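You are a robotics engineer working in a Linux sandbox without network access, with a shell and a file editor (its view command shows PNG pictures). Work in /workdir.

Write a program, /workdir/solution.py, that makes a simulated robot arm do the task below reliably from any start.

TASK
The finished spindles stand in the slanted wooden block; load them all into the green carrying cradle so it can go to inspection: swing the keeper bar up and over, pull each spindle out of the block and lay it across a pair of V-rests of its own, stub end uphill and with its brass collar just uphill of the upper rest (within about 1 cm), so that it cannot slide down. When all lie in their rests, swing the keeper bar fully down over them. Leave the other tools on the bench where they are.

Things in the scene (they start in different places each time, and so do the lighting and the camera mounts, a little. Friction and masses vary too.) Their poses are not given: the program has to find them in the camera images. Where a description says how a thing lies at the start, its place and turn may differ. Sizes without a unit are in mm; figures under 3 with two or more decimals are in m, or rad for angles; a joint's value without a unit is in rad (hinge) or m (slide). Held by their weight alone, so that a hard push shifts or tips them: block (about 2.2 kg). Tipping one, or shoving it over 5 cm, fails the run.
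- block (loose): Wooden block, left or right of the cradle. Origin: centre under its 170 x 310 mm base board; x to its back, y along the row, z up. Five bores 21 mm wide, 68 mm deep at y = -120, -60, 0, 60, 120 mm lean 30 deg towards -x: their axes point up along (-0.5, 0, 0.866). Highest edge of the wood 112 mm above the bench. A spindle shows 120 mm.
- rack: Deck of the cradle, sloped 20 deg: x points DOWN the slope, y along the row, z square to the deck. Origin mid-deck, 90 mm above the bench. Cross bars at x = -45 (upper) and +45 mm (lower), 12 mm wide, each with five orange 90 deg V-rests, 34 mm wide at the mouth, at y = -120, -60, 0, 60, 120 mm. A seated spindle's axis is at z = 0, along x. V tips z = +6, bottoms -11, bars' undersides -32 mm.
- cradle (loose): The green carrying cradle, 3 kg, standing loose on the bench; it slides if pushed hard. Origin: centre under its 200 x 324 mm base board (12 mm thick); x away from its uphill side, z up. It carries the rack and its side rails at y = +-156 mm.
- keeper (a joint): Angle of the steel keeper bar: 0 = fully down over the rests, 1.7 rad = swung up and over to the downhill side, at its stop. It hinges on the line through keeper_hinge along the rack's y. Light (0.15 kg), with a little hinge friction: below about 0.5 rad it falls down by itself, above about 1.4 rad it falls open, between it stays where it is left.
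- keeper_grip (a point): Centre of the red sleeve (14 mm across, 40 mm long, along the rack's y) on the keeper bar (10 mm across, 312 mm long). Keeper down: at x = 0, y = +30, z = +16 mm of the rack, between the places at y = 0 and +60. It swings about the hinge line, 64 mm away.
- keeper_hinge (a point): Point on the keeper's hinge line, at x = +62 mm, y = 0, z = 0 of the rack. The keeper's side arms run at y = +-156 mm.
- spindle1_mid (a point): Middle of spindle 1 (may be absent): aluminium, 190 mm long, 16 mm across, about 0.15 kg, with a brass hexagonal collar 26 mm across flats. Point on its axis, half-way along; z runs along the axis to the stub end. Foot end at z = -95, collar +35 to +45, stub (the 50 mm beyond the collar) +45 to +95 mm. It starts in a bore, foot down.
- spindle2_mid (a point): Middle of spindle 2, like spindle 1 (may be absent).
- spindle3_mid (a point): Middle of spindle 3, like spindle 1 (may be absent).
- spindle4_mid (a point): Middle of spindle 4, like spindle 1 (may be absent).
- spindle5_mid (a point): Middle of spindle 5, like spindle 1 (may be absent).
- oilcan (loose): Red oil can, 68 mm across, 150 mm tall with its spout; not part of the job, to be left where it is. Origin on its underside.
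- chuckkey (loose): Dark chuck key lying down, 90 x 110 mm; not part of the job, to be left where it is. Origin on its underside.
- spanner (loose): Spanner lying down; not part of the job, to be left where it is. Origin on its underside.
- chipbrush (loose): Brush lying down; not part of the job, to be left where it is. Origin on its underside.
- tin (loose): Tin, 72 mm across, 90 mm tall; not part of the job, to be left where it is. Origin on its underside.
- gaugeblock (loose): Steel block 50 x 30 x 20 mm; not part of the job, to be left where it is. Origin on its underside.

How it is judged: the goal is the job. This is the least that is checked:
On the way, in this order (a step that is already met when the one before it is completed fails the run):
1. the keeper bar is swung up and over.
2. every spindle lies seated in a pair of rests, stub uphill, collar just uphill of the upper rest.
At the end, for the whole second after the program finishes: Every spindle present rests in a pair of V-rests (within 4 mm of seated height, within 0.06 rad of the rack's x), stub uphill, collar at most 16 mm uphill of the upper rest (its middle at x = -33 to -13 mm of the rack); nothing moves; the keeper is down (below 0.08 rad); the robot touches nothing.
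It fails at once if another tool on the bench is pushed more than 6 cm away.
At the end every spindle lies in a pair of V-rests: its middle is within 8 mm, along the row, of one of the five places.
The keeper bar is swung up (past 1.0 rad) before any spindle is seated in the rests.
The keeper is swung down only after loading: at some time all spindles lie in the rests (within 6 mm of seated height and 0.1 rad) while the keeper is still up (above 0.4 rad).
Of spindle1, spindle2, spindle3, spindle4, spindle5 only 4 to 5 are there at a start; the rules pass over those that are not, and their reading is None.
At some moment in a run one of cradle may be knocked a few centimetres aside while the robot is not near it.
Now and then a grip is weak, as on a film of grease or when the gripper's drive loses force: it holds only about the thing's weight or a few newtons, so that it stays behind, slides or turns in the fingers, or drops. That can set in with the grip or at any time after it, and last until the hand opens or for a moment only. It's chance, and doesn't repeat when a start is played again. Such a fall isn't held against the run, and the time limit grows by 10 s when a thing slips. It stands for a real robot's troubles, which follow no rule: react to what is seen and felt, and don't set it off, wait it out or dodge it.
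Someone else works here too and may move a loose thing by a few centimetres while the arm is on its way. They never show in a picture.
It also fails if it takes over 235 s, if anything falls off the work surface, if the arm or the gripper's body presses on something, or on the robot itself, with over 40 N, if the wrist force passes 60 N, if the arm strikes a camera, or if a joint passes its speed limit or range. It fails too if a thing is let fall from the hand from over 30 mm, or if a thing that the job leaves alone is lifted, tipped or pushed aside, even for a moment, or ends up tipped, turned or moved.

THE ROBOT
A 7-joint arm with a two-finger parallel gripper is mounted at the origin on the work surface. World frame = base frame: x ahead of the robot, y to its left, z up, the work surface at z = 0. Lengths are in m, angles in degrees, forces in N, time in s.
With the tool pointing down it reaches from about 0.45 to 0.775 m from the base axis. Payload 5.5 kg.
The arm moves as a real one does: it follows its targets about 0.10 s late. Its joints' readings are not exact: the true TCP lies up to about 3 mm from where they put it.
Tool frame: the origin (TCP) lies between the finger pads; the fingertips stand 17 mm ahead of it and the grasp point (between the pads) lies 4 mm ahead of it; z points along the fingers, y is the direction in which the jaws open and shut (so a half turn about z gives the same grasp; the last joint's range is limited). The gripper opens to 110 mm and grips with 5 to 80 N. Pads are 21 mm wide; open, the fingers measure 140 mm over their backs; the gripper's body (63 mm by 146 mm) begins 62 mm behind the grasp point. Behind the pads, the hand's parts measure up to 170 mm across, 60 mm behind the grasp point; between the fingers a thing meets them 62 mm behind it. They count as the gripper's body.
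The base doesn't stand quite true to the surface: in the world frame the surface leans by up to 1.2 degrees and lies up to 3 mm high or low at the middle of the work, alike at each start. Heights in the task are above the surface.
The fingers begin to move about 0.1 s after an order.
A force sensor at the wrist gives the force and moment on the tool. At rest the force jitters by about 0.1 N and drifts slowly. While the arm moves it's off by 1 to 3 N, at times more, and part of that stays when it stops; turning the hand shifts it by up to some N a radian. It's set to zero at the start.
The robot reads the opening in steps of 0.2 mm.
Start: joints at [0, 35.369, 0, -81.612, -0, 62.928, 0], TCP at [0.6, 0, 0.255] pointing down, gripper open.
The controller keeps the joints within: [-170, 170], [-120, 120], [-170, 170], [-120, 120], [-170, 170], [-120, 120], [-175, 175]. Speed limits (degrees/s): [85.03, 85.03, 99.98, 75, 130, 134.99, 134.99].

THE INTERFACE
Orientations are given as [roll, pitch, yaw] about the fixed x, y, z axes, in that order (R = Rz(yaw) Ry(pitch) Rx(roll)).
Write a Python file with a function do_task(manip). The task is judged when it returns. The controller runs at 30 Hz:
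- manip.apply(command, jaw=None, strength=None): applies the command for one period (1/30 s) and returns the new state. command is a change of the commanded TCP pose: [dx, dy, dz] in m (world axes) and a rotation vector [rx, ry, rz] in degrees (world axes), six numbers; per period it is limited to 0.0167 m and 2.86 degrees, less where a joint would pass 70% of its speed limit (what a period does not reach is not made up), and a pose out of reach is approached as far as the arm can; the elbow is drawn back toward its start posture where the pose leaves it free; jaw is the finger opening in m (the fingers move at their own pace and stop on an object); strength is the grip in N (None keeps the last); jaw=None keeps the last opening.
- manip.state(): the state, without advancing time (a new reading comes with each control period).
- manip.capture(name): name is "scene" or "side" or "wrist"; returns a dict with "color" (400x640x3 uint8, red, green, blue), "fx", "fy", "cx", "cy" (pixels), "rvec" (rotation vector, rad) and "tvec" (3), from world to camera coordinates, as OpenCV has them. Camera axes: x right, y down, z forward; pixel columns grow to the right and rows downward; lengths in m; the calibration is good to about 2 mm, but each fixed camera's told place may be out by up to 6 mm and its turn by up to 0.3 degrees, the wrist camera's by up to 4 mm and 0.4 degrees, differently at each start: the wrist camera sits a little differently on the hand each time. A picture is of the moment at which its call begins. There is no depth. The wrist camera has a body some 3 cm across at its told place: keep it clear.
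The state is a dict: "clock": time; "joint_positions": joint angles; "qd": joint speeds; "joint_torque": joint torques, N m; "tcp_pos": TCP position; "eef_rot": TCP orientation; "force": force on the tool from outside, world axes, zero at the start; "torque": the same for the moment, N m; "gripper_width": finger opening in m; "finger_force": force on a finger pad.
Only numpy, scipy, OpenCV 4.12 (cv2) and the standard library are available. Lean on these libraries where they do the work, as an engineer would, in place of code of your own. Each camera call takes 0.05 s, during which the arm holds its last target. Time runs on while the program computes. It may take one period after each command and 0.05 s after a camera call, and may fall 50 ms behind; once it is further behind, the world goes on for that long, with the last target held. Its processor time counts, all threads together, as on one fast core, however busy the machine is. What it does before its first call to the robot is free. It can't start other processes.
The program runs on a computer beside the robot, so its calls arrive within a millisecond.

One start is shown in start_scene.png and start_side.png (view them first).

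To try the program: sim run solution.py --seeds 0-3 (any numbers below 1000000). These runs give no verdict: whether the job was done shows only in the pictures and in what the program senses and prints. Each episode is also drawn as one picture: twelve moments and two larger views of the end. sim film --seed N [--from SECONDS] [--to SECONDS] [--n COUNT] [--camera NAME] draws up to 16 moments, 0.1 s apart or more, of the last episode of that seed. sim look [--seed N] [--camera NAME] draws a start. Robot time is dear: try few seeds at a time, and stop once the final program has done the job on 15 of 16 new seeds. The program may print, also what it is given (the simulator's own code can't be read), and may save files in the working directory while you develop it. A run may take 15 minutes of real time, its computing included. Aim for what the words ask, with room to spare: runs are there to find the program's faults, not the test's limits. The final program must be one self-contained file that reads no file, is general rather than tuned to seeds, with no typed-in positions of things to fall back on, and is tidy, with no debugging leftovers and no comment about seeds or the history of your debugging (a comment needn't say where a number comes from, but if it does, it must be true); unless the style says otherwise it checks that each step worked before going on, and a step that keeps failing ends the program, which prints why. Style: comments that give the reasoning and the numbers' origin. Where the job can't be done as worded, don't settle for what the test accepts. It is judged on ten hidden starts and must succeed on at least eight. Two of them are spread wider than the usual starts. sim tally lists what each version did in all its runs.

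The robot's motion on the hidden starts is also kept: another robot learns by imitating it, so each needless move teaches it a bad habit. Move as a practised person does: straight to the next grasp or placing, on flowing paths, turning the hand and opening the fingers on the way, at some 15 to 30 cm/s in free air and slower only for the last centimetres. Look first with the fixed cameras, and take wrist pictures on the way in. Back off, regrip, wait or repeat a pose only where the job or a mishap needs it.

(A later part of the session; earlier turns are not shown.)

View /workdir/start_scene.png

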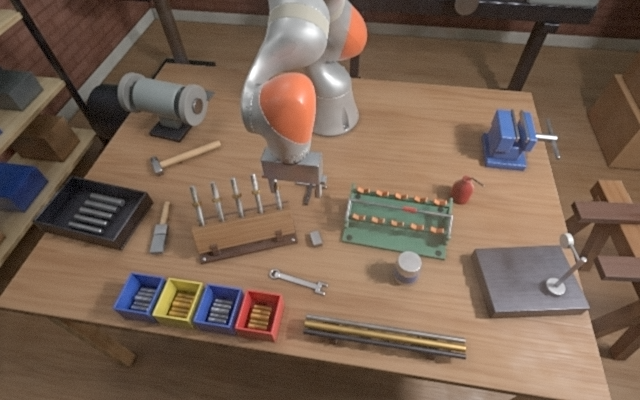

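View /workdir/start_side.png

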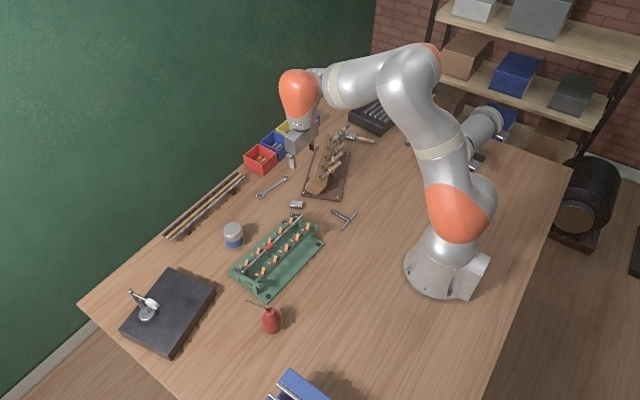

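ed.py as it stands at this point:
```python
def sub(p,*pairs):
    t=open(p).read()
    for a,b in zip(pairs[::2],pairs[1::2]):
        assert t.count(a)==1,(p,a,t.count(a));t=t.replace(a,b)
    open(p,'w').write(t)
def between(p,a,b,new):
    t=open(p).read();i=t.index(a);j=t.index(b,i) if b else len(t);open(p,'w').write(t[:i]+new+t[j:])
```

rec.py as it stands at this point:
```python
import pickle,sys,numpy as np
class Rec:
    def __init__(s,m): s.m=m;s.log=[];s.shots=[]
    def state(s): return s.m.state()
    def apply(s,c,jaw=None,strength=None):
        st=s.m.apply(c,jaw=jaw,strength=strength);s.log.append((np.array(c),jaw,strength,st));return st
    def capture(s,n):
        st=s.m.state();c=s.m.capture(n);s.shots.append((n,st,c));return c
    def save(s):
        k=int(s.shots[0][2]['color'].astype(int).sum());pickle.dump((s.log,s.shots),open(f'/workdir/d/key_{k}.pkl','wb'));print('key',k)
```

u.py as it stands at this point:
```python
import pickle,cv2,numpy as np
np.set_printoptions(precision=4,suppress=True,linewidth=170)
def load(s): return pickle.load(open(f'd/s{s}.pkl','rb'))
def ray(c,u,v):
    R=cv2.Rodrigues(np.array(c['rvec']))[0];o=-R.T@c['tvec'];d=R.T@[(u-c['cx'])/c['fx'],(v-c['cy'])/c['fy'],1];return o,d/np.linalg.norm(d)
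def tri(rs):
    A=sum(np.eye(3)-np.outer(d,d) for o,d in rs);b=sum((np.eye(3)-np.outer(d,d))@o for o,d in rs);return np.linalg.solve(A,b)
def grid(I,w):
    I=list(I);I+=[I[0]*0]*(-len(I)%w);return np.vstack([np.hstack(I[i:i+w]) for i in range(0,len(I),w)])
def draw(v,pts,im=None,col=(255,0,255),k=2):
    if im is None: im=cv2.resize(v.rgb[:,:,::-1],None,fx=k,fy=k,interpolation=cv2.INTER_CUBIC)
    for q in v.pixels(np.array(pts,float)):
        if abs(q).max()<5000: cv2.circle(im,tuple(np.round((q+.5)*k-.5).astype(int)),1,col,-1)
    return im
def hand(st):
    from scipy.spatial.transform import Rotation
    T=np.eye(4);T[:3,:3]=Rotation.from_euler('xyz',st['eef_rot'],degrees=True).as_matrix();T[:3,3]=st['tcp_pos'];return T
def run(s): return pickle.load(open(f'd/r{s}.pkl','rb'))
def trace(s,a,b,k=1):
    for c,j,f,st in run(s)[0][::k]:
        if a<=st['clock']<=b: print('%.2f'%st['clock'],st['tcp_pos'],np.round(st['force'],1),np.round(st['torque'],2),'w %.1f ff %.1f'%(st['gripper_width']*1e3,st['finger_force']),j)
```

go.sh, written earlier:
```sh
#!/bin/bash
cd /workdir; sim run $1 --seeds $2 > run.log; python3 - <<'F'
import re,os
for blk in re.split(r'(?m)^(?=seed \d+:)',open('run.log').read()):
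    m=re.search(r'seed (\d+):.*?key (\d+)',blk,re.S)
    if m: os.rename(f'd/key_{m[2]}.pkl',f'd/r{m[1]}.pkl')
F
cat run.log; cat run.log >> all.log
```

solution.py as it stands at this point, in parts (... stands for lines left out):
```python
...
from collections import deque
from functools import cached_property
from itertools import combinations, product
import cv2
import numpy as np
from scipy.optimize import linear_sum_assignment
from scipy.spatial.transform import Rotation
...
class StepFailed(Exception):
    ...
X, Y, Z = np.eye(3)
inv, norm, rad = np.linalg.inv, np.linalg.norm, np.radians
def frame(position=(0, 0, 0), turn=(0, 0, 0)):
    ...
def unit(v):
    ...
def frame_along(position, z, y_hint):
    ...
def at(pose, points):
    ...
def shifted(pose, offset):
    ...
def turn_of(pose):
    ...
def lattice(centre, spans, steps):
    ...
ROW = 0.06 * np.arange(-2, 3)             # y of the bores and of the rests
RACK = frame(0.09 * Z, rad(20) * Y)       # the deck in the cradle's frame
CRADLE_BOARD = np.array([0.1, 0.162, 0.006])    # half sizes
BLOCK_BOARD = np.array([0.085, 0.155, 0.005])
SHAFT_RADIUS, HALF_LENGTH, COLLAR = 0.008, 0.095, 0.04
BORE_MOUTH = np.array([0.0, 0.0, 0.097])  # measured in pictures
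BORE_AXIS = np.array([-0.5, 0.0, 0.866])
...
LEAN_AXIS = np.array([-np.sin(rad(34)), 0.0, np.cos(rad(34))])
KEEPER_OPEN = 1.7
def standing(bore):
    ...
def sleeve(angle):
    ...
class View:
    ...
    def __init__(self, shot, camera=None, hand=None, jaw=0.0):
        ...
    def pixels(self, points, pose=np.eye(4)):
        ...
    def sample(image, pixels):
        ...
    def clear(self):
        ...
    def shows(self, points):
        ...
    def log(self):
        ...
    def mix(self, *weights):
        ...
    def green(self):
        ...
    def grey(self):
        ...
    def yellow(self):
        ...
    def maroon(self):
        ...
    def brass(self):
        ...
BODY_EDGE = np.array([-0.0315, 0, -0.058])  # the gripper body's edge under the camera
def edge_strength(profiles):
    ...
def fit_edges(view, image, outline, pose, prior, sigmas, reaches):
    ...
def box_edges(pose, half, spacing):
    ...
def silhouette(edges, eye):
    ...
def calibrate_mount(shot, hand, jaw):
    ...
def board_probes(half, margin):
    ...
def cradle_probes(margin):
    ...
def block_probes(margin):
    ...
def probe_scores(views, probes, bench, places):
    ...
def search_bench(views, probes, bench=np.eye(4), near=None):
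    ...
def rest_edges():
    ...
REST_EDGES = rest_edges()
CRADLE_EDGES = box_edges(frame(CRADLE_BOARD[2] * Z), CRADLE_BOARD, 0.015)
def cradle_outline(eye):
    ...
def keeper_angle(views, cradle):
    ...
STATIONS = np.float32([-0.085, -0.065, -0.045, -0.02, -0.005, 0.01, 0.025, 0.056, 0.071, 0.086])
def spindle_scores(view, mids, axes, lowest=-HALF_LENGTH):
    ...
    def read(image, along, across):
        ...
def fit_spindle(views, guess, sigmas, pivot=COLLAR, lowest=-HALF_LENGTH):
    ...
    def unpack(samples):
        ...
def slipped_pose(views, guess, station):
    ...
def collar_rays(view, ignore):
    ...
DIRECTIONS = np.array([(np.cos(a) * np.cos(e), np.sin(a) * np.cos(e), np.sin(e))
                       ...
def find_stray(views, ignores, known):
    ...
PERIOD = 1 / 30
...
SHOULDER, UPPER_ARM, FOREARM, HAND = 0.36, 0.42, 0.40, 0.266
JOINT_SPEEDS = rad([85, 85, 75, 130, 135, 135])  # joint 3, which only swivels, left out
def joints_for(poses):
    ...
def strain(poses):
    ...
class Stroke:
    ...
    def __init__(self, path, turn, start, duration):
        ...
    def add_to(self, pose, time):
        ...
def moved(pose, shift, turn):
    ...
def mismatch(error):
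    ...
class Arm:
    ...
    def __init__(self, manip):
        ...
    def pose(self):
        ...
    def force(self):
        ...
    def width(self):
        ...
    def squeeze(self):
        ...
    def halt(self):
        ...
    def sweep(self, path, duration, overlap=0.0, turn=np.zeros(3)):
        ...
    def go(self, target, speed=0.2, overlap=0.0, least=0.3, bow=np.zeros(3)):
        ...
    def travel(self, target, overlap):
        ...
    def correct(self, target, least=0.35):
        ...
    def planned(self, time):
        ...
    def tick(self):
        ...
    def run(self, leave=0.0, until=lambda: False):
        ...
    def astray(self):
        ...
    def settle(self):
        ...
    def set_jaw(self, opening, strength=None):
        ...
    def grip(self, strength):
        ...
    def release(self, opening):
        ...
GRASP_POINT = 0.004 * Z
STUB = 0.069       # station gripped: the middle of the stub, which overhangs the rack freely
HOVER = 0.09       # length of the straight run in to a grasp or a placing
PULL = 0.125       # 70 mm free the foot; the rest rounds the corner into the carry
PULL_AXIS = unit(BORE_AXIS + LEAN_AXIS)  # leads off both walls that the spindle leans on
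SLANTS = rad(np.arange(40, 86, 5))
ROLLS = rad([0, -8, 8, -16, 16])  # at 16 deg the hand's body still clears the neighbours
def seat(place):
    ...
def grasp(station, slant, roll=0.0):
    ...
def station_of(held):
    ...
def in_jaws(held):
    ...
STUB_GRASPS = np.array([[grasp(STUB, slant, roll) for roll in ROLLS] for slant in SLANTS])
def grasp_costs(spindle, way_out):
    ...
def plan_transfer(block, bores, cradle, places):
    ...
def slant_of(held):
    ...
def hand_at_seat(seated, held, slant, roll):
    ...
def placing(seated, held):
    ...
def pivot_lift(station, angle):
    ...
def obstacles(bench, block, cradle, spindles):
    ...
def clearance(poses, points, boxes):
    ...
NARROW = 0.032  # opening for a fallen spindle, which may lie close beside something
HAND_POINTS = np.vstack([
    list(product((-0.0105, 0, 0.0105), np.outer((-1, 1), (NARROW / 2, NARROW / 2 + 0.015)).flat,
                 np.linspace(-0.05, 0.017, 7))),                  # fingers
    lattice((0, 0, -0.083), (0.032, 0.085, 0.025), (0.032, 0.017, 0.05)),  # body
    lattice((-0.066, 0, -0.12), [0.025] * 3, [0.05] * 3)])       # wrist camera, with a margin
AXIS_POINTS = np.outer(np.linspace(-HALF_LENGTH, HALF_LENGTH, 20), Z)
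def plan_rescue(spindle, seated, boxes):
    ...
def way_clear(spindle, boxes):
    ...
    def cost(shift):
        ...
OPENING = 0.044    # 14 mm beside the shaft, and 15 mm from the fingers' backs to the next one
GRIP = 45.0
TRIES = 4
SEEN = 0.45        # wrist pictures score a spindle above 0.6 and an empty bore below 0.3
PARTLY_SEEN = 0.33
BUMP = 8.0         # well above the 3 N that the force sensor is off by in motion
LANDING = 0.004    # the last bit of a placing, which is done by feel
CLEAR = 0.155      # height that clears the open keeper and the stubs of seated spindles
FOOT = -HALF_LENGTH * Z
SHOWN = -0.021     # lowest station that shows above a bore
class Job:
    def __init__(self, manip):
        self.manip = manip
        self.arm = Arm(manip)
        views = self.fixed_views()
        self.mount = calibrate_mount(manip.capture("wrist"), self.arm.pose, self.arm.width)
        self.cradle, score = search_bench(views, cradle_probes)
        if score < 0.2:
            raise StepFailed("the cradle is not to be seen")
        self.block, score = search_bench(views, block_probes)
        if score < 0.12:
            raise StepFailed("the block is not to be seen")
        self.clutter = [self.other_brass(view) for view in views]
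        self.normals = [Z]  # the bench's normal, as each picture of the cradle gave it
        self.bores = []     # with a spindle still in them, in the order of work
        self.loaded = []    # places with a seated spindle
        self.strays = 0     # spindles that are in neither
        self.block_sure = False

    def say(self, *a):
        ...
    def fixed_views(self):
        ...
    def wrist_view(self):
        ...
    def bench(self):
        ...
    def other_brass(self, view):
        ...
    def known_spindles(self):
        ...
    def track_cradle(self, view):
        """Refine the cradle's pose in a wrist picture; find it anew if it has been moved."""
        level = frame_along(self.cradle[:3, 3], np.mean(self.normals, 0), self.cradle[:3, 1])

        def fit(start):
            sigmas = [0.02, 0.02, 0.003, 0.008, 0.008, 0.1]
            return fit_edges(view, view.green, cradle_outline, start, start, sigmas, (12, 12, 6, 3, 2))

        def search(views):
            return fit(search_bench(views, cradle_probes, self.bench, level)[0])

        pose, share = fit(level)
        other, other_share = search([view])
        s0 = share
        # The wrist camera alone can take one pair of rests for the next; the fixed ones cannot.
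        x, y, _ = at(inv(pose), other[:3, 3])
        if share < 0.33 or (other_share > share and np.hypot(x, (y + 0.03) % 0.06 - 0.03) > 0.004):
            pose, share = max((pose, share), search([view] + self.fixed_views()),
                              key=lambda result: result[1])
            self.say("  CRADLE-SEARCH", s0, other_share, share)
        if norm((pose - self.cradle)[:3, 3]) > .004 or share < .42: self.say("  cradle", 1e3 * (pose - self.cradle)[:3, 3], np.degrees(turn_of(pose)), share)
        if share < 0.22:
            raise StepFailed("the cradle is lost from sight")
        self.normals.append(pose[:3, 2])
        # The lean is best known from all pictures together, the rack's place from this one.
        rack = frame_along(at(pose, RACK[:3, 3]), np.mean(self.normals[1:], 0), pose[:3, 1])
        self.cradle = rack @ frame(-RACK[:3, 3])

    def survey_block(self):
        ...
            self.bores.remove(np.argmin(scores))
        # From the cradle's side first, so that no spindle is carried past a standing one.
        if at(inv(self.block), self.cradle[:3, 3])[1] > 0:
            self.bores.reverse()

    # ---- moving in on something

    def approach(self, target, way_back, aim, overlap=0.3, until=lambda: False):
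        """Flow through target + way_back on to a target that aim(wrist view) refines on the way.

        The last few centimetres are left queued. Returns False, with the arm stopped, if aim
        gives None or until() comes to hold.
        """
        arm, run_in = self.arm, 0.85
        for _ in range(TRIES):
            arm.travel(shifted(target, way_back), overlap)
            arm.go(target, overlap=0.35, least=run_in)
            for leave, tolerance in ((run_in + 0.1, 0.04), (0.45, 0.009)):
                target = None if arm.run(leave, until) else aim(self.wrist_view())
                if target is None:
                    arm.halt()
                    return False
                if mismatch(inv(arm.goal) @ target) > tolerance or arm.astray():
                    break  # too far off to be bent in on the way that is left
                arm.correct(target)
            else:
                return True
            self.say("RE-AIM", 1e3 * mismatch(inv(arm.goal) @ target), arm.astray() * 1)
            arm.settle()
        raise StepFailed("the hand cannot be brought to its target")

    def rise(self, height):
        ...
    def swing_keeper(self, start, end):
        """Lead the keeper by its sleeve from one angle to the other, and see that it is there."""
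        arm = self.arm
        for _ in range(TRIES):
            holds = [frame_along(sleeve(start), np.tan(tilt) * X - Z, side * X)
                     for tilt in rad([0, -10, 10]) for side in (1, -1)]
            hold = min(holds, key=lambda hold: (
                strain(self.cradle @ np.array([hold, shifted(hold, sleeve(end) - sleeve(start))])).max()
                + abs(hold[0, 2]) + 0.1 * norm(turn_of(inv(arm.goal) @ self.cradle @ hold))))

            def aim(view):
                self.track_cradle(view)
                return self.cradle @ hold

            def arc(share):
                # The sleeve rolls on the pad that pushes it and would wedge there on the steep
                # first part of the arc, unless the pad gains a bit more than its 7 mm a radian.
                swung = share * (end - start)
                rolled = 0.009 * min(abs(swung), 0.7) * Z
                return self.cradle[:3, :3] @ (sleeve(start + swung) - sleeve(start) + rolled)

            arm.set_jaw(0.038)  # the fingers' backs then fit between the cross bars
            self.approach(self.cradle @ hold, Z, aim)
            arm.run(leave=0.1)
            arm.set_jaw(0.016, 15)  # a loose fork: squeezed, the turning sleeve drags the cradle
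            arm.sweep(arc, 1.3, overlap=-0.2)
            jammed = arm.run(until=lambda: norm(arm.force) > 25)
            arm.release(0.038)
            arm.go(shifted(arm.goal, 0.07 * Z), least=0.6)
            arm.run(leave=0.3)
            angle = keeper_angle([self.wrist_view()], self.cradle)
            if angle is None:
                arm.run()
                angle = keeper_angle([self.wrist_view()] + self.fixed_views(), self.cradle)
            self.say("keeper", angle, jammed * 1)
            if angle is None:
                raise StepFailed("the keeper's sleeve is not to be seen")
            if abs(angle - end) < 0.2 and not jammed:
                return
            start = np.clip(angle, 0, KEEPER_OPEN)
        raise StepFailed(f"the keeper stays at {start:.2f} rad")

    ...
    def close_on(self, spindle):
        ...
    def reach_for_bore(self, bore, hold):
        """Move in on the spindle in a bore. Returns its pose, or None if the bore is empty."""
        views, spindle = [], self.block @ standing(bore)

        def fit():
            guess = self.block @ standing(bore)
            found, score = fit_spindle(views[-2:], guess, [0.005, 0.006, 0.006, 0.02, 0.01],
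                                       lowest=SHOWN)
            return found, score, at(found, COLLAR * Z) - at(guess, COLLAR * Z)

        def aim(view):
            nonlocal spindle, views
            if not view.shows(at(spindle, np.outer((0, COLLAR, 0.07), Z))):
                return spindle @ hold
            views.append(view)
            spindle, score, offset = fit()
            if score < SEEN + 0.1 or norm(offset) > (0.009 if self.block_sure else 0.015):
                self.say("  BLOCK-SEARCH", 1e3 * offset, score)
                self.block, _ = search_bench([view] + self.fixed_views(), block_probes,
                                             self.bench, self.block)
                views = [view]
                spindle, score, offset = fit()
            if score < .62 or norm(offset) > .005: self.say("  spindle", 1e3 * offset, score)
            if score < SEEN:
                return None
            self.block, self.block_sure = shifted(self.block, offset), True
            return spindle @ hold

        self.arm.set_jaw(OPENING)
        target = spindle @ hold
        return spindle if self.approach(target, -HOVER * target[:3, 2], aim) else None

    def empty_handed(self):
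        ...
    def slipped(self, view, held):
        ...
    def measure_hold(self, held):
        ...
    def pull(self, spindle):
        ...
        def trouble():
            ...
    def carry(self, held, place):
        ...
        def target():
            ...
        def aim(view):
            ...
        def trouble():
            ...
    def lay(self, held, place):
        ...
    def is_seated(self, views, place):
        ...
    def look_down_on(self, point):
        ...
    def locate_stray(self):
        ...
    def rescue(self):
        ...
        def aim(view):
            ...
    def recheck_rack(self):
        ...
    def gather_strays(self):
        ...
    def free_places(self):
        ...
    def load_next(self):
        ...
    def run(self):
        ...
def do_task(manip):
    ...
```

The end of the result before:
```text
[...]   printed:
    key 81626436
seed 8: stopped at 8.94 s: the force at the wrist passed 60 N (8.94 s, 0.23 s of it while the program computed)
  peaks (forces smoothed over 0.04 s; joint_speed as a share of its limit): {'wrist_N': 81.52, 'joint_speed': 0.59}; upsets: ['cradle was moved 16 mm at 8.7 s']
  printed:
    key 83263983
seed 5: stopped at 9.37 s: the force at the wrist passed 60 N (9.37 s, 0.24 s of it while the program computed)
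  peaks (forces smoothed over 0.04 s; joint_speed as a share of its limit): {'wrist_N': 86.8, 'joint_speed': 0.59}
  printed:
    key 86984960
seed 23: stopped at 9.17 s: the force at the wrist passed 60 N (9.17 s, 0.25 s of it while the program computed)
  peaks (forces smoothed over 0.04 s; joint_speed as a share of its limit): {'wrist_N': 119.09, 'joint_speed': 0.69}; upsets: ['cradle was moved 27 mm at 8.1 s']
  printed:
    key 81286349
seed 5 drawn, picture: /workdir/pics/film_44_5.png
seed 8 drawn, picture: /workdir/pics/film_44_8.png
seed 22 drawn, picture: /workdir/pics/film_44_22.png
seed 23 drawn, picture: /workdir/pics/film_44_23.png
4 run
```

```bash
cd /workdir; python3 - <<'E'
from ed import *
J='src/g_job.py'
sub(J,'''            self.approach(self.cradle @ hold, Z, aim)
            arm.run(leave=0.1)
            arm.set_jaw(0.016, 15)  # a loose fork: squeezed, the turning sleeve drags the cradle
            arm.sweep(arc, 1.3, overlap=-0.2)
            jammed = arm.run(until=lambda: norm(arm.force) > 25)
''','''            self.approach(self.cradle @ hold, HOVER * Z, aim)
            jammed = arm.run(0.1, lambda: norm(arm.force) > BUMP)
            if not jammed:
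                arm.set_jaw(0.016, 15)  # a loose fork: squeezed, the turning sleeve drags the cradle
                arm.sweep(arc, 1.3, overlap=-0.15)
                jammed = arm.run(until=lambda: norm(arm.force) > 25)
''')
E
cat src/*.py > solution.py; ./go.sh dev.py 22,23
```

```text
seed 22: ran (57.36 s, 0.17 s of it while the program computed)
  peaks (forces smoothed over 0.04 s; joint_speed as a share of its limit): {'wrist_N': 12.92, 'joint_speed': 0.58}
  printed:
    1.7   cradle [ 4.81 -6.82  0.5 ] [-0.04 -0.63  2.84] 0.61
    4.7 keeper 1.72 0
    4.8 bores [0.44 0.44 0.4  0.39 0.36]
    4.8 bore 0 65.0 8.0
    12.3 lay 2 [ 65.01 -16.     0.  ] 1 [-1.95  0.06  0.02]
    12.3   seated [ 0.14 -0.15 -3.78] [ 0.12 -0.04  0.  ] 0.65
    12.3 bore 1 65.0 8.0
    19.1   held [ 0.16  0.04 -0.68] 0.66 | [ 0.58  0.01 -1.53] [-0.32 22.73  0.06] 0.77
    21.2 lay 3 [ 75.01 -16.    10.  ] 1 [-0.81 -0.17 -0.1 ]
    21.2   seated [-0.87  0.3  -2.21] [ 0.33  0.03 -0.  ] 0.69
    21.2 bore 2 60.0 8.0
    28.3   cradle [-1.71 -0.36  0.33] [-0.46 -0.18  2.96] 0.42
    30.5 lay 4 [95.01  0.   35.  ] 1 [-0.82 -0.06 -0.18]
    30.5   seated [-0.26  0.26 -0.87] [-0.01 -0.01 -0.  ] 0.69
    30.5 bore 3 55.0 8.0
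    39.7 lay 1 [ 55.01 -16.     0.  ] 1 [-0.16  0.    0.05]
    39.8   seated [-1.22  0.68 -6.7 ] [ 0.05  0.11 -0.  ] 0.73
    39.8 bore 4 45.0 0.0
    43.5   spindle [-0.71 -0.04  2.44] 0.6
    49.8   cradle [-1.08 -0.36 -1.44] [-0.78 -0.33  2.69] 0.4
    50.9 lay 0 [45. -8.  0.] 1 [-1.07  0.1   0.  ]
    50.9   seated [ 0.15  0.38 -4.57] [ 0.07  0.02 -0.  ] 0.72
    55.8 keeper -0.04 0
    Loaded 5 spindles and closed the keeper.
    key 81626436
seed 23: ran (43.13 s, 0.18 s of it while the program computed)
  peaks (forces smoothed over 0.04 s; joint_speed as a share of its limit): {'wrist_N': 13.04, 'joint_speed': 0.58}; upsets: ['cradle was moved 27 mm at 0.8 s', 'cradle knocked at 30.5 s']
  printed:
    1.4   CRADLE-SEARCH 0.05 0.67 0.64
    1.4   cradle [23.42 14.59  3.43] [ -0.12  -0.98 -21.97] 0.64
    4.5 keeper 1.7 0
    4.5 bores [0.05 0.39 0.37 0.35 0.34]
    4.5 bore 4 65.0 0.0
    6.8   spindle [ 5.7  -9.44 -1.86] 0.75
    6.8 RE-AIM 11.27 0
    9.2   held [-1.67 -0.25  0.14] 0.65 | [-9.24  0.81 -9.79] [ 0.65 39.81 -0.23] 0.75
    13.0 lay 4 [65.01  0.    0.  ] 1 [4.81 0.21 0.73]
    13.0   seated [ 0.76  0.03 -5.8 ] [ 0.07 -0.11  0.  ] 0.75
    13.0 bore 3 60.0 0.0
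    20.9 lay 3 [60.01  0.    0.  ] 1 [ 2.51 -0.03  0.25]
    20.9   seated [-0.87  0.17 -5.91] [ 0.06  0.03 -0.  ] 0.76
    20.9 bore 2 60.0 0.0
    28.8 lay 2 [60.01  0.    0.  ] 1 [4.17 0.06 0.59]
    28.8   seated [-0.92  0.05 -3.93] [ 0.14  0.18 -0.  ] 0.78
    28.8 bore 1 55.0 0.0
    35.3   CRADLE-SEARCH 0.05 0.5 0.47
    35.3   cradle [-36.16  -0.89  -1.32] [ -0.13  -0.88 -22.24] 0.47
    36.8 lay 1 [55.01  0.    0.  ] 1 [ 2.26 -0.07  0.25]
    36.8   seated [-0.45  0.03 -5.8 ] [ 0.04  0.12 -0.  ] 0.78
    41.5 keeper -0.04 0
    Loaded 4 spindles and closed the keeper.
    key 81286349
seed 22 drawn, picture: /workdir/pics/film_46_22.png
seed 23 drawn, picture: /workdir/pics/film_46_23.png
2 run
```

```bash
cd /workdir; python3 - <<'E'
from ed import *
J='src/g_job.py'
between(J,'        x, y, _ = at(inv(pose), other','            self.say("  CRADLE','''        x, y, _ = at(inv(pose), other[:3, 3])
        rival = other_share > share and np.hypot(x, (y + 0.03) % 0.06 - 0.03) > 0.004
        jumped = norm((pose - level)[:2, 3]) > (0.005 if len(self.normals) > 1 else 0.013)
        if share < 0.33 or rival or jumped:
            other, other_share = search([view] + self.fixed_views())
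            if other_share > share - 0.12:
                pose, share = other, other_share
''')
sub(J,'''        self.mount = calibrate_mount(manip.capture("wrist"), self''','''        self.wrist_shot = manip.capture("wrist")
        self.mount = calibrate_mount(self.wrist_shot, self''','''    @property
    def bench''','''    def in_sight(self, points):
        """Whether a wrist picture taken now would show the points."""
        hand = self.arm.pose
        return View(self.wrist_shot, hand @ self.mount, hand, self.arm.width).shows(points)

    @property
    def bench''','overlap=0.3, until=lambda: False):','overlap=0.3, until=lambda: False, subject=None):',
'''        The last few centimetres''','''        The first picture is put off for a moment if the points subject are not yet in sight.
        The last few centimetres''','''            for leave, tolerance in ((run_in + 0.1, 0.04), (0.45, 0.009)):
''','''            if subject is not None:
                arm.run(run_in + 0.1)
                while arm.end - arm.time > 0.6 and not self.in_sight(subject):
                    arm.tick()
            for leave, tolerance in ((run_in + 0.1, 0.05), (0.45, 0.01)):
''','''            if not view.shows(at(spindle, np.outer((0, COLLAR, 0.07), Z))):
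                return spindle @ hold
''','','''        return spindle if self.approach(target, -HOVER * target[:3, 2], aim) else None
''','''        collar = at(spindle, lattice(COLLAR * Z, (0, 0.014, 0.015), (1, 0.014, 0.03)))
        return spindle if self.approach(target, -HOVER * target[:3, 2], aim, subject=collar) else None
''')
E
cat > inj.py <<'E'
import sys,traceback,json;sys.path.insert(0,'/workdir')
import solution,numpy as np
np.set_printoptions(suppress=True,linewidth=200)
from rec import Rec
CFG=json.load(open('/workdir/inj.json'))
class Inj(Rec):
    n=0;t=-1;ev=None;rng=None
    def apply(s,c,jaw=None,strength=None):
        if s.rng is None: s.rng=np.random.default_rng(int(s.shots[0][2]['color'].sum())+CFG['salt'])
        if jaw==0:
            if s.t<0:
                s.n+=1;s.ev=None
                if s.n in CFG['grips']: s.ev=(int(s.rng.integers(*CFG['when'])),int(s.rng.integers(*CFG['dur'])),float(s.rng.uniform(*CFG['jaw'])))
            s.t+=1
            if s.ev and s.ev[0]<=s.t<s.ev[0]+s.ev[1]:
                if s.t==s.ev[0]: print('INJECT %.1f'%s.state()['clock'],s.ev)
                jaw=s.ev[2];strength=5
        else: s.t=-1
        return super().apply(c,jaw,strength)
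def do_task(m):
    m=Inj(m)
    try: solution.do_task(m)
    except Exception: print(traceback.format_exc())
    finally: m.save()
E
echo '{"salt":0,"grips":[1,3,5],"when":[42,85],"dur":[3,7],"jaw":[0.0159,0.0163]}' > inj.json
cat src/*.py > solution.py; cp d/r22.pkl d/ok22.pkl; cp d/r23.pkl d/ok23.pkl; cp d/r0.pkl d/ok0.pkl; ./go.sh inj.py 1,3,8
```

```text
seed 1: ran (27.76 s, 0.81 s of it while the program computed)
  peaks (forces smoothed over 0.04 s; joint_speed as a share of its limit): {'wrist_N': 50.49, 'joint_speed': 0.64}
  printed:
    4.7 keeper 1.72 0
    4.8 bores [0.73 0.75 0.77 0.72 0.72]
    4.8 bore 0 55.0 0.0
    6.3   spindle [-0.51 -5.25  2.68] 0.63
    6.8   spindle [-4.78  2.42 -5.83] 0.68
    8.1   held [-0.67 -0.09 -0.94] 0.58 | [-2.32 -0.15 -7.12] [ 0.08 22.83 -0.02] 0.7
    INJECT 9.0 (52, 3, 0.016020548145551892)
    The spindle slipped on the way.
    9.1 slip 5.0 15.77 [ 0.32  0.77 -1.57]
    9.6   MEASURED 75.63 40.79 60.96 0.63 45.0
    13.3 lay 0 [45.79  0.    5.  ] 0 [-3.55  0.05  0.02]
    13.3   seated [-0.23  0.06 -8.4 ] [-0.1   0.06  0.  ] 0.5
    13.3 bore 1 70.0 0.0
    15.7   spindle [-3.43  0.91 -4.89] 0.73
    17.5   held [-1.63  0.1   1.69] 0.39 | [-2.15  0.11 -3.14] [-0.06 34.21  0.02] 0.59
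    The spindle slipped or stuck while being drawn.
    18.0   MEASURED 71.43 41.44 83.75 0.59 45.0
    18.0 drawn 59.03
    20.0   held [-1.76  0.08  1.59] 0.46 | [-1.24  0.1  -3.41] [-0.07 31.42  0.02] 0.64
    The spindle slipped or stuck while being drawn.
    20.5   MEASURED 68.48 58.8 66.4 0.54 45.0
    20.5 drawn 55.12
    INJECT 21.2 (51, 4, 0.015993468884973033)
    22.6   held [-1.65  0.12  1.63] 0.45 | [-2.09  0.21 -3.83] [-0.03 31.64  0.01] 0.63
    The spindle slipped or stuck while being drawn.
    23.1   MEASURED 68.59 58.29 66.91 0.54 45.0
    23.1 drawn 55.24
    25.1   held [-0.02  0.04  0.37] 0.43 | [-0.33  0.07 -0.06] [-0.11 29.03  0.03] 0.63
    The spindle slipped or stuck while being drawn.
    25.6   MEASURED 68.43 58.63 66.56 0.53 45.0
    25.6 drawn 55.27
    Stopped: a spindle does not come out of its bore.
    key 82343923
seed 3: stopped at 69.42 s: the program stopped with an error, or used up its computing time (69.42 s, 6.93 s of it while the program computed)
  peaks (forces smoothed over 0.04 s; joint_speed as a share of its limit): {'wrist_N': 13.99, 'joint_speed': 0.59}; upsets: ['cradle was moved 25 mm at 1.2 s', 'cradle knocked at 32.6 s']
  printed:
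    Traceback (most recent call last):
      File "/workdir/inj.py", line 24, in do_task
        finally: m.save()
                 ~~~~~~^^
      File "/workdir/rec.py", line 10, in save
        k=int(s.shots[0][2]['color'].astype(int).sum());pickle.dump((s.log,s.shots),open(f'/workdir/d/key_{k}.pkl','wb'));print('key',k)
                                                        ~~~~~~~~~~~^^^^^^^^^^^^^^^^^^^^^^^^^^^^^^^^^^^^^^^^^^^^^^^^^^^^^^
    OSError: [Errno 27] File too large
    2.0   CRADLE-SEARCH 0.4 0.51 0.51
    2.0   cradle [-13.37  24.09   0.37] [ 0.15 -0.93 11.67] 0.51
    5.0 keeper 1.71 0
    5.1 bores [0.51 0.49 0.02 0.52 0.49]
    5.1 bore 4 55.0 0.0
    INJECT 9.3 (45, 4, 0.015995697512495577)
    The spindle slipped on the way.
    9.4 slip 5.0 15.77 [-0.64 -1.11 -1.9 ]
    9.9   MEASURED 73.95 41.1 65.03 0.68 45.0
    13.6 lay 4 [46.1  8.   5. ] 1 [ 3.9   0.28 -0.27]
    13.6   seated [ 1.32 -0.19 -2.19] [ 0.22 -0.24  0.  ] 0.79
    13.6 bore 3 55.0 0.0
    21.6 lay 3 [55.01  0.    0.  ] 1 [-1.45 -0.1   0.03]
    21.6   seated [-1.49 -0.3  -6.97] [-0.13  0.26  0.  ] 0.75
    21.6 bore 1 60.0 0.0
    INJECT 27.1 (60, 5, 0.0161017306059605)
    The spindle slipped on the way.
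    27.1 slip 5.0 15.77 [-0.12 -0.72 -2.19]
    27.6   MEASURED 93.48 19.61 84.26 0.59 0.0
    A spindle has not reached its rests; looking for it.
    27.9 SIGHTED [421.02 -42.37  36.57] [-0.92 -0.26  0.28] 1.15
    28.7   closer [416.76 -57.59  37.84] [-0.92 -0.28  0.28] 0.45
    28.7   rescue 69.0 105.0 40.87 [ -4.15  47.34 105.83 -13.09  57.19 -11.3 ]
    29.0   stray [416.58 -59.23  37.99] [-0.91 -0.32  0.28] 0.48
    29.6   stray [419.89 -62.84  32.96] [-0.89 -0.35  0.29] 0.43
    29.6 RE-AIM 12.39 0
    30.1   stray [424.34 -60.08  25.93] [-0.89 -0.35  0.3 ] 0.5
    30.7   stray [423.64 -60.31  23.17] [-0.89 -0.35  0.3 ] 0.51
    32.4 SIGHTED [532.14 398.85 132.49] [-0.32 -0.3   0.9 ] 0.84
    35.2   closer [531.07 405.48 128.93] [-0.35 -0.25  0.9 ] 0.25
    37.0 SIGHTED [472.21 459.3  103.35] [-0.94 -0.2   0.28] 1.13
    37.8   closer [470.81 459.78 103.53] [-0.94 -0.19  0.28] 0.84
    37.8   rescue 69.0 90.0 3.14 [38.64 50.01 79.91 24.2  59.81 15.54]
    38.3   stray [471.51 459.07 102.98] [-0.94 -0.19  0.28] 0.88
    38.9   stray [469.54 458.32  97.89] [-0.94 -0.18  0.29] 0.8
    40.8   CRADLE-SEARCH 0.14 0.48 0.48
    40.8   cradle [-30.04  -3.51  -1.1 ] [ 0.04 -1.12 11.34] 0.48
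    INJECT 41.9 (71, 3, 0.016228789249310684)
    42.5 lay 2 [90.01  0.    0.  ] 1 [-3.    0.04  0.  ]
    42.5   seated [-0.79  0.09 -0.27] [ 0.2  -0.04  0.  ] 0.58
    43.7   seated [-0.74 -2.04  3.79] [-0.31  0.1   0.  ] 0.18
    43.7   seated [-0.06  0.29 -2.75] [-0.01  0.05  0.  ] 0.89
    43.7   seated [ 0.73  0.43 -2.64] [-0.05  0.09  0.  ] 0.77
    44.7 SIGHTED [434.69 346.76  36.51] [-0.94 -0.2   0.28] 0.96
    45.5   closer [441.06 324.    42.44] [-0.95 -0.18  0.25] 0.35
    45.5   rescue 82.0 75.0 6.28 [ 40.58  40.64 109.18  -0.55  29.7   30.33]
    45.8   stray [443.69 324.86  41.53] [-0.95 -0.2   0.25] 0.38
    46.4   stray [443.82 324.59  40.  ] [-0.95 -0.2   0.26] 0.21
    46.9 SIGHTED [521.06 336.25 142.51] [-0.39 -0.21  0.9 ] 0.99
    48.2   closer [517.08 340.34 144.53] [-0.39 -0.18  0.9 ] 0.28
    50.0 SIGHTED [436.83 343.26  42.87] [-0.98 -0.14  0.14] 0.93
    50.7   closer [439.82 325.01  44.55] [-0.97 -0.2   0.14] 0.37
    50.8   rescue 69.0 90.0 3.65 [ 37.85  45.35 101.15   5.4   40.93  21.6 ]
    51.1   stray [440.55 325.75  44.62] [-0.97 -0.21  0.14] 0.38
    51.6   stray [441.34 322.74  44.67] [-0.97 -0.21  0.15] 0.21
    52.1 SIGHTED [521.27 341.13 138.44] [-0.39 -0.21  0.9 ] 0.98
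    53.4   closer [522.65 346.29 136.56] [-0.43 -0.1   0.9 ] 0.36
    53.4   rescue 69.0 60.0 65.75 [25.76 57.53 57.07 19.91 94.91 21.07]
    54.1   stray [516.28 341.66 137.9 ] [-0.43 -0.1   0.9 ] 0.62
    54.7   stray [515.26 341.51 135.9 ] [-0.44 -0.1   0.89] 0.36
    57.2 SIGHTED [432.88 344.93  39.06] [-0.94 -0.2   0.28] 1.13
    58.6   closer [438.35 323.6   41.31] [-0.94 -0.18  0.28] 0.35
    58.7   rescue 82.0 75.0 6.85 [ 40.25  40.86 108.38   0.99  31.69  28.56]
    59.0   stray [439.36 323.99  39.76] [-0.94 -0.2   0.28] 0.36
    59.5   stray [438.69 323.47  39.2 ] [-0.94 -0.2   0.29] 0.21
    60.0 SIGHTED [521.07 336.71 142.7 ] [-0.39 -0.21  0.9 ] 0.96
    61.3   closer [517.78 344.48 139.4 ] [-0.41 -0.1   0.91] 0.29
    63.1 SIGHTED [435.64 342.94  37.99] [-0.95 -0.13  0.28] 0.94
    63.9   closer [440.14 324.65  38.58] [-0.94 -0.17  0.29] 0.35
    63.9   rescue 82.0 75.0 2.54 [ 40.11  41.49 107.43   1.58  32.56  28.65]
    64.2   stray [442.22 326.    37.94] [-0.94 -0.18  0.29] 0.37
    64.8   stray [444.6  322.72  39.73] [-0.94 -0.19  0.28] 0.22
    65.3 SIGHTED [521.23 336.33 142.31] [-0.39 -0.21  0.9 ] 0.99
    66.6   closer [516.44 344.17 142.02] [-0.42 -0.11  0.9 ] 0.41
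    66.7   rescue 69.0 60.0 69.47 [26.01 57.   57.42 19.32 96.   20.03]
    67.4   stray [515.38 342.27 140.42] [-0.41 -0.12  0.9 ] 0.66
    68.0   stray [515.18 342.33 140.12] [-0.42 -0.12  0.9 ] 0.34
    Stopped: a fallen spindle could not be put into its rests.
seed 8: ran (63.52 s, 3.77 s of it while the program computed)
  peaks (forces smoothed over 0.04 s; joint_speed as a share of its limit): {'wrist_N': 44.31, 'joint_speed': 0.59}; upsets: ['cradle was moved 16 mm at 1.9 s', 'cradle knocked at 22.9 s']
  printed:
    1.8   cradle [-2.91  5.52  0.67] [-0.09 -0.74 -4.86] 0.59
    2.5   CRADLE-SEARCH 0.38 0.59 0.59
    2.5   cradle [ 8.4  13.16 -1.52] [-0.17 -1.13 -5.08] 0.59
    2.5 RE-AIM 15.93 0
    6.0 keeper 1.71 0
    6.1 bores [0.51 0.05 0.42 0.45 0.51]
    6.1 bore 0 75.0 8.0
    7.7   spindle [-2.07  7.91  0.03] 0.75
    9.5   held [-0.22 -0.12 -0.81] 0.65 | [ 0.02  0.13 -1.97] [-0.05 34.36  0.02] 0.74
    10.8   held [-0.83 -0.16 -0.74] 0.66 | [-3.76 -0.23 -3.66] [ 0.08 37.33 -0.03] 0.73
    INJECT 11.3 (76, 6, 0.015945618750248775)
    12.4 lay 2 [75.  0.  0.] 1 [-1.73  0.06 -0.23]
    12.5   seated [-0.04  0.41 -2.48] [ 0.14 -0.06  0.  ] 0.69
    12.5 bore 2 65.0 0.0
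    14.2   spindle [-0.46  2.35 -4.03] 0.61
    14.8   spindle [ 3.08 -1.96  3.89] 0.68
    20.0 lay 0 [65.01 -8.    0.  ] 1 [-0.37  0.14  0.05]
    20.1   seated [ 0.81  0.18 -4.5 ] [-0.06 -0.03 -0.  ] 0.66
    20.1 bore 3 70.0 8.0
    INJECT 26.2 (79, 5, 0.016137764564391557)
    The spindle slipped on the way.
    26.3 slip 5.0 15.77 [ 0.1  -0.53 -1.54]
    26.8   MEASURED 74.77 41.09 58.54 0.68 0.0
    A spindle has not reached its rests; looking for it.
    27.3 SIGHTED [ 523.72 -102.43  106.86] [-0.83  0.18  0.53] 0.82
    28.0   closer [527.48 -99.59  99.  ] [-0.84  0.07  0.54] 0.85
    28.1   rescue 69.0 75.0 4.52 [ -3.52  41.29  95.09 -15.97  62.04   5.05]
    28.4   stray [525.56 -98.94  98.44] [-0.84  0.07  0.54] 0.87
    28.9   stray [525.81 -98.83  96.64] [-0.84  0.08  0.53] 0.73
    31.0   CRADLE-SEARCH 0.08 0.58 0.58
    31.0   cradle [18.05 27.26  1.52] [-0.53 -1.18 -5.37] 0.58
    32.4 lay 3 [75.03  0.    0.  ] 1 [ 2.89 -0.01  0.44]
    32.5   seated [ 0.12 -0.06 -4.38] [ 0.08  0.04 -0.  ] 0.67
    33.6   seated [-0.38  1.35 -6.27] [-0.53  0.17  0.  ] 0.2
    33.6   seated [-0.23 -0.43 -2.47] [-0.05  0.04  0.  ] 0.87
    33.6   seated [-0.78 -0.   -5.82] [-0.1   0.11  0.  ] 0.71
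    34.7 SIGHTED [492.81  33.72 129.06] [-0.37  0.55  0.74] 0.92
    35.5   closer [499.08  32.58 127.78] [-0.39  0.56  0.73] 0.16
    37.3 SIGHTED [391.11  11.04  18.45] [-0.95  0.27 -0.14] 1.02
    38.2   closer [391.35  14.62  18.78] [-0.93  0.34 -0.13] 0.91
    38.2   rescue -30.0 90.0 1.66 [ 18.37  49.24 109.86 -41.95  43.7   76.88]
    38.8   stray [392.74  15.1   18.06] [-0.93  0.34 -0.11] 0.87
    39.5   stray [391.84  14.98  15.19] [-0.94  0.34 -0.09] 0.59
    INJECT 41.6 (51, 4, 0.015997973184783635)
    The spindle slipped on the way.
    41.6 slip 5.0 15.77 [-1.51  0.99  0.84]
    42.1   MEASURED -32.97 90.0 0.87 0.13 44.99
    42.5   held [ 0.13  0.32 -1.16] 0.14 | [-33.6    0.03  -6.45] [-0.11 80.31  0.09] 0.22
    43.1   held [ 0.91  0.21 -0.41] 0.14 | [  2.19   0.23 -27.6 ] [ 0.33 -5.69  0.02] 0.19
    44.2 lay 4 [90.  0.  0.] 1 [-1.06 -0.07 -0.2 ]
    44.2   seated [-0.63 -0.17 -5.68] [-0.19  0.06  0.  ] 0.23
    44.6 SIGHTED [ 485.98 -171.67  115.51] [ 0.38 -0.66 -0.64] 0.65
    46.2   closer [ 471.96 -173.75  118.95] [ 0.38 -0.66 -0.65] 0.32
    47.7 SIGHTED [538.59  17.15 102.44] [-0.95  0.13  0.28] 1.18
    48.5   closer [538.59  21.34  97.57] [-0.95  0.09  0.3 ] 0.89
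    48.5   seated [ 0.1   0.51 -2.35] [ 0.04 -0.    0.  ] 0.9
    49.3   seated [-0.05 -0.32 -2.56] [-0.1 -0.  -0. ] 0.88
    49.3   seated [-0.27  0.47 -7.62] [-0.11  0.12  0.  ] 0.56
    49.3   seated [ 0.16  0.42 -5.2 ] [-0.12  0.02  0.  ] 0.87
    49.3 bore 4 70.0 16.0
    57.4 lay 1 [70.  0.  0.] 1 [-2.79  0.1   0.01]
    57.5   seated [-0.17  0.34 -3.89] [ 0.08  0.01 -0.  ] 0.73
    61.9 keeper -0.04 0
    Loaded 4 spindles and closed the keeper.
    key 83263983
seed 1 drawn, picture: /workdir/pics/film_49_1.png
seed 3 drawn, picture: /workdir/pics/film_49_3.png
seed 8 drawn, picture: /workdir/pics/film_49_8.png
3 run
```

```bash
cd /workdir; rm -f d/key_*; cat >> u.py <<'E'
def shot(s,t,n='wrist'): return min([x for x in run(s)[1] if x[0]==n],key=lambda x:abs(x[1]['clock']-t))
def peaks(s,th=14): print(s,[(round(st['clock'],2),int(np.linalg.norm(st['force']))) for c,j,f,st in run(s)[0] if np.linalg.norm(st['force'])>th])
def show(L,w=3,k=.85):
    I=[]
    for a in L:
        im=shot(*a)[2]['color'][:,:,::-1].copy();cv2.putText(im,str(a),(5,390),0,.6,(255,255,0),2);I.append(im)
    cv2.imwrite('m.png',cv2.resize(grid(I,w),None,fx=k,fy=k,interpolation=cv2.INTER_AREA))
E
python3 -c "
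from u import *
peaks(1);peaks(8)
show([(1,8.1),(1,9.4),(1,13.3),(1,15.7),(1,17.5),(8,9.5),(8,26.6),(8,28),(8,33.6),(8,38.2),(8,42.5),(8,44.2),(8,34,'scene'),(8,34,'side'),(8,49.3)])"
```

View /workdir/m.png

View /workdir/pics/film_49_3.png

```text
1 [(18.69, 24), (18.73, 42), (18.76, 53), (18.79, 57), (23.85, 17), (23.88, 20), (26.39, 17), (26.43, 20)]
8 [(12.07, 14), (12.11, 15), (39.94, 37), (39.98, 68), (43.8, 20), (43.83, 32), (43.87, 37), (43.9, 39)]
```

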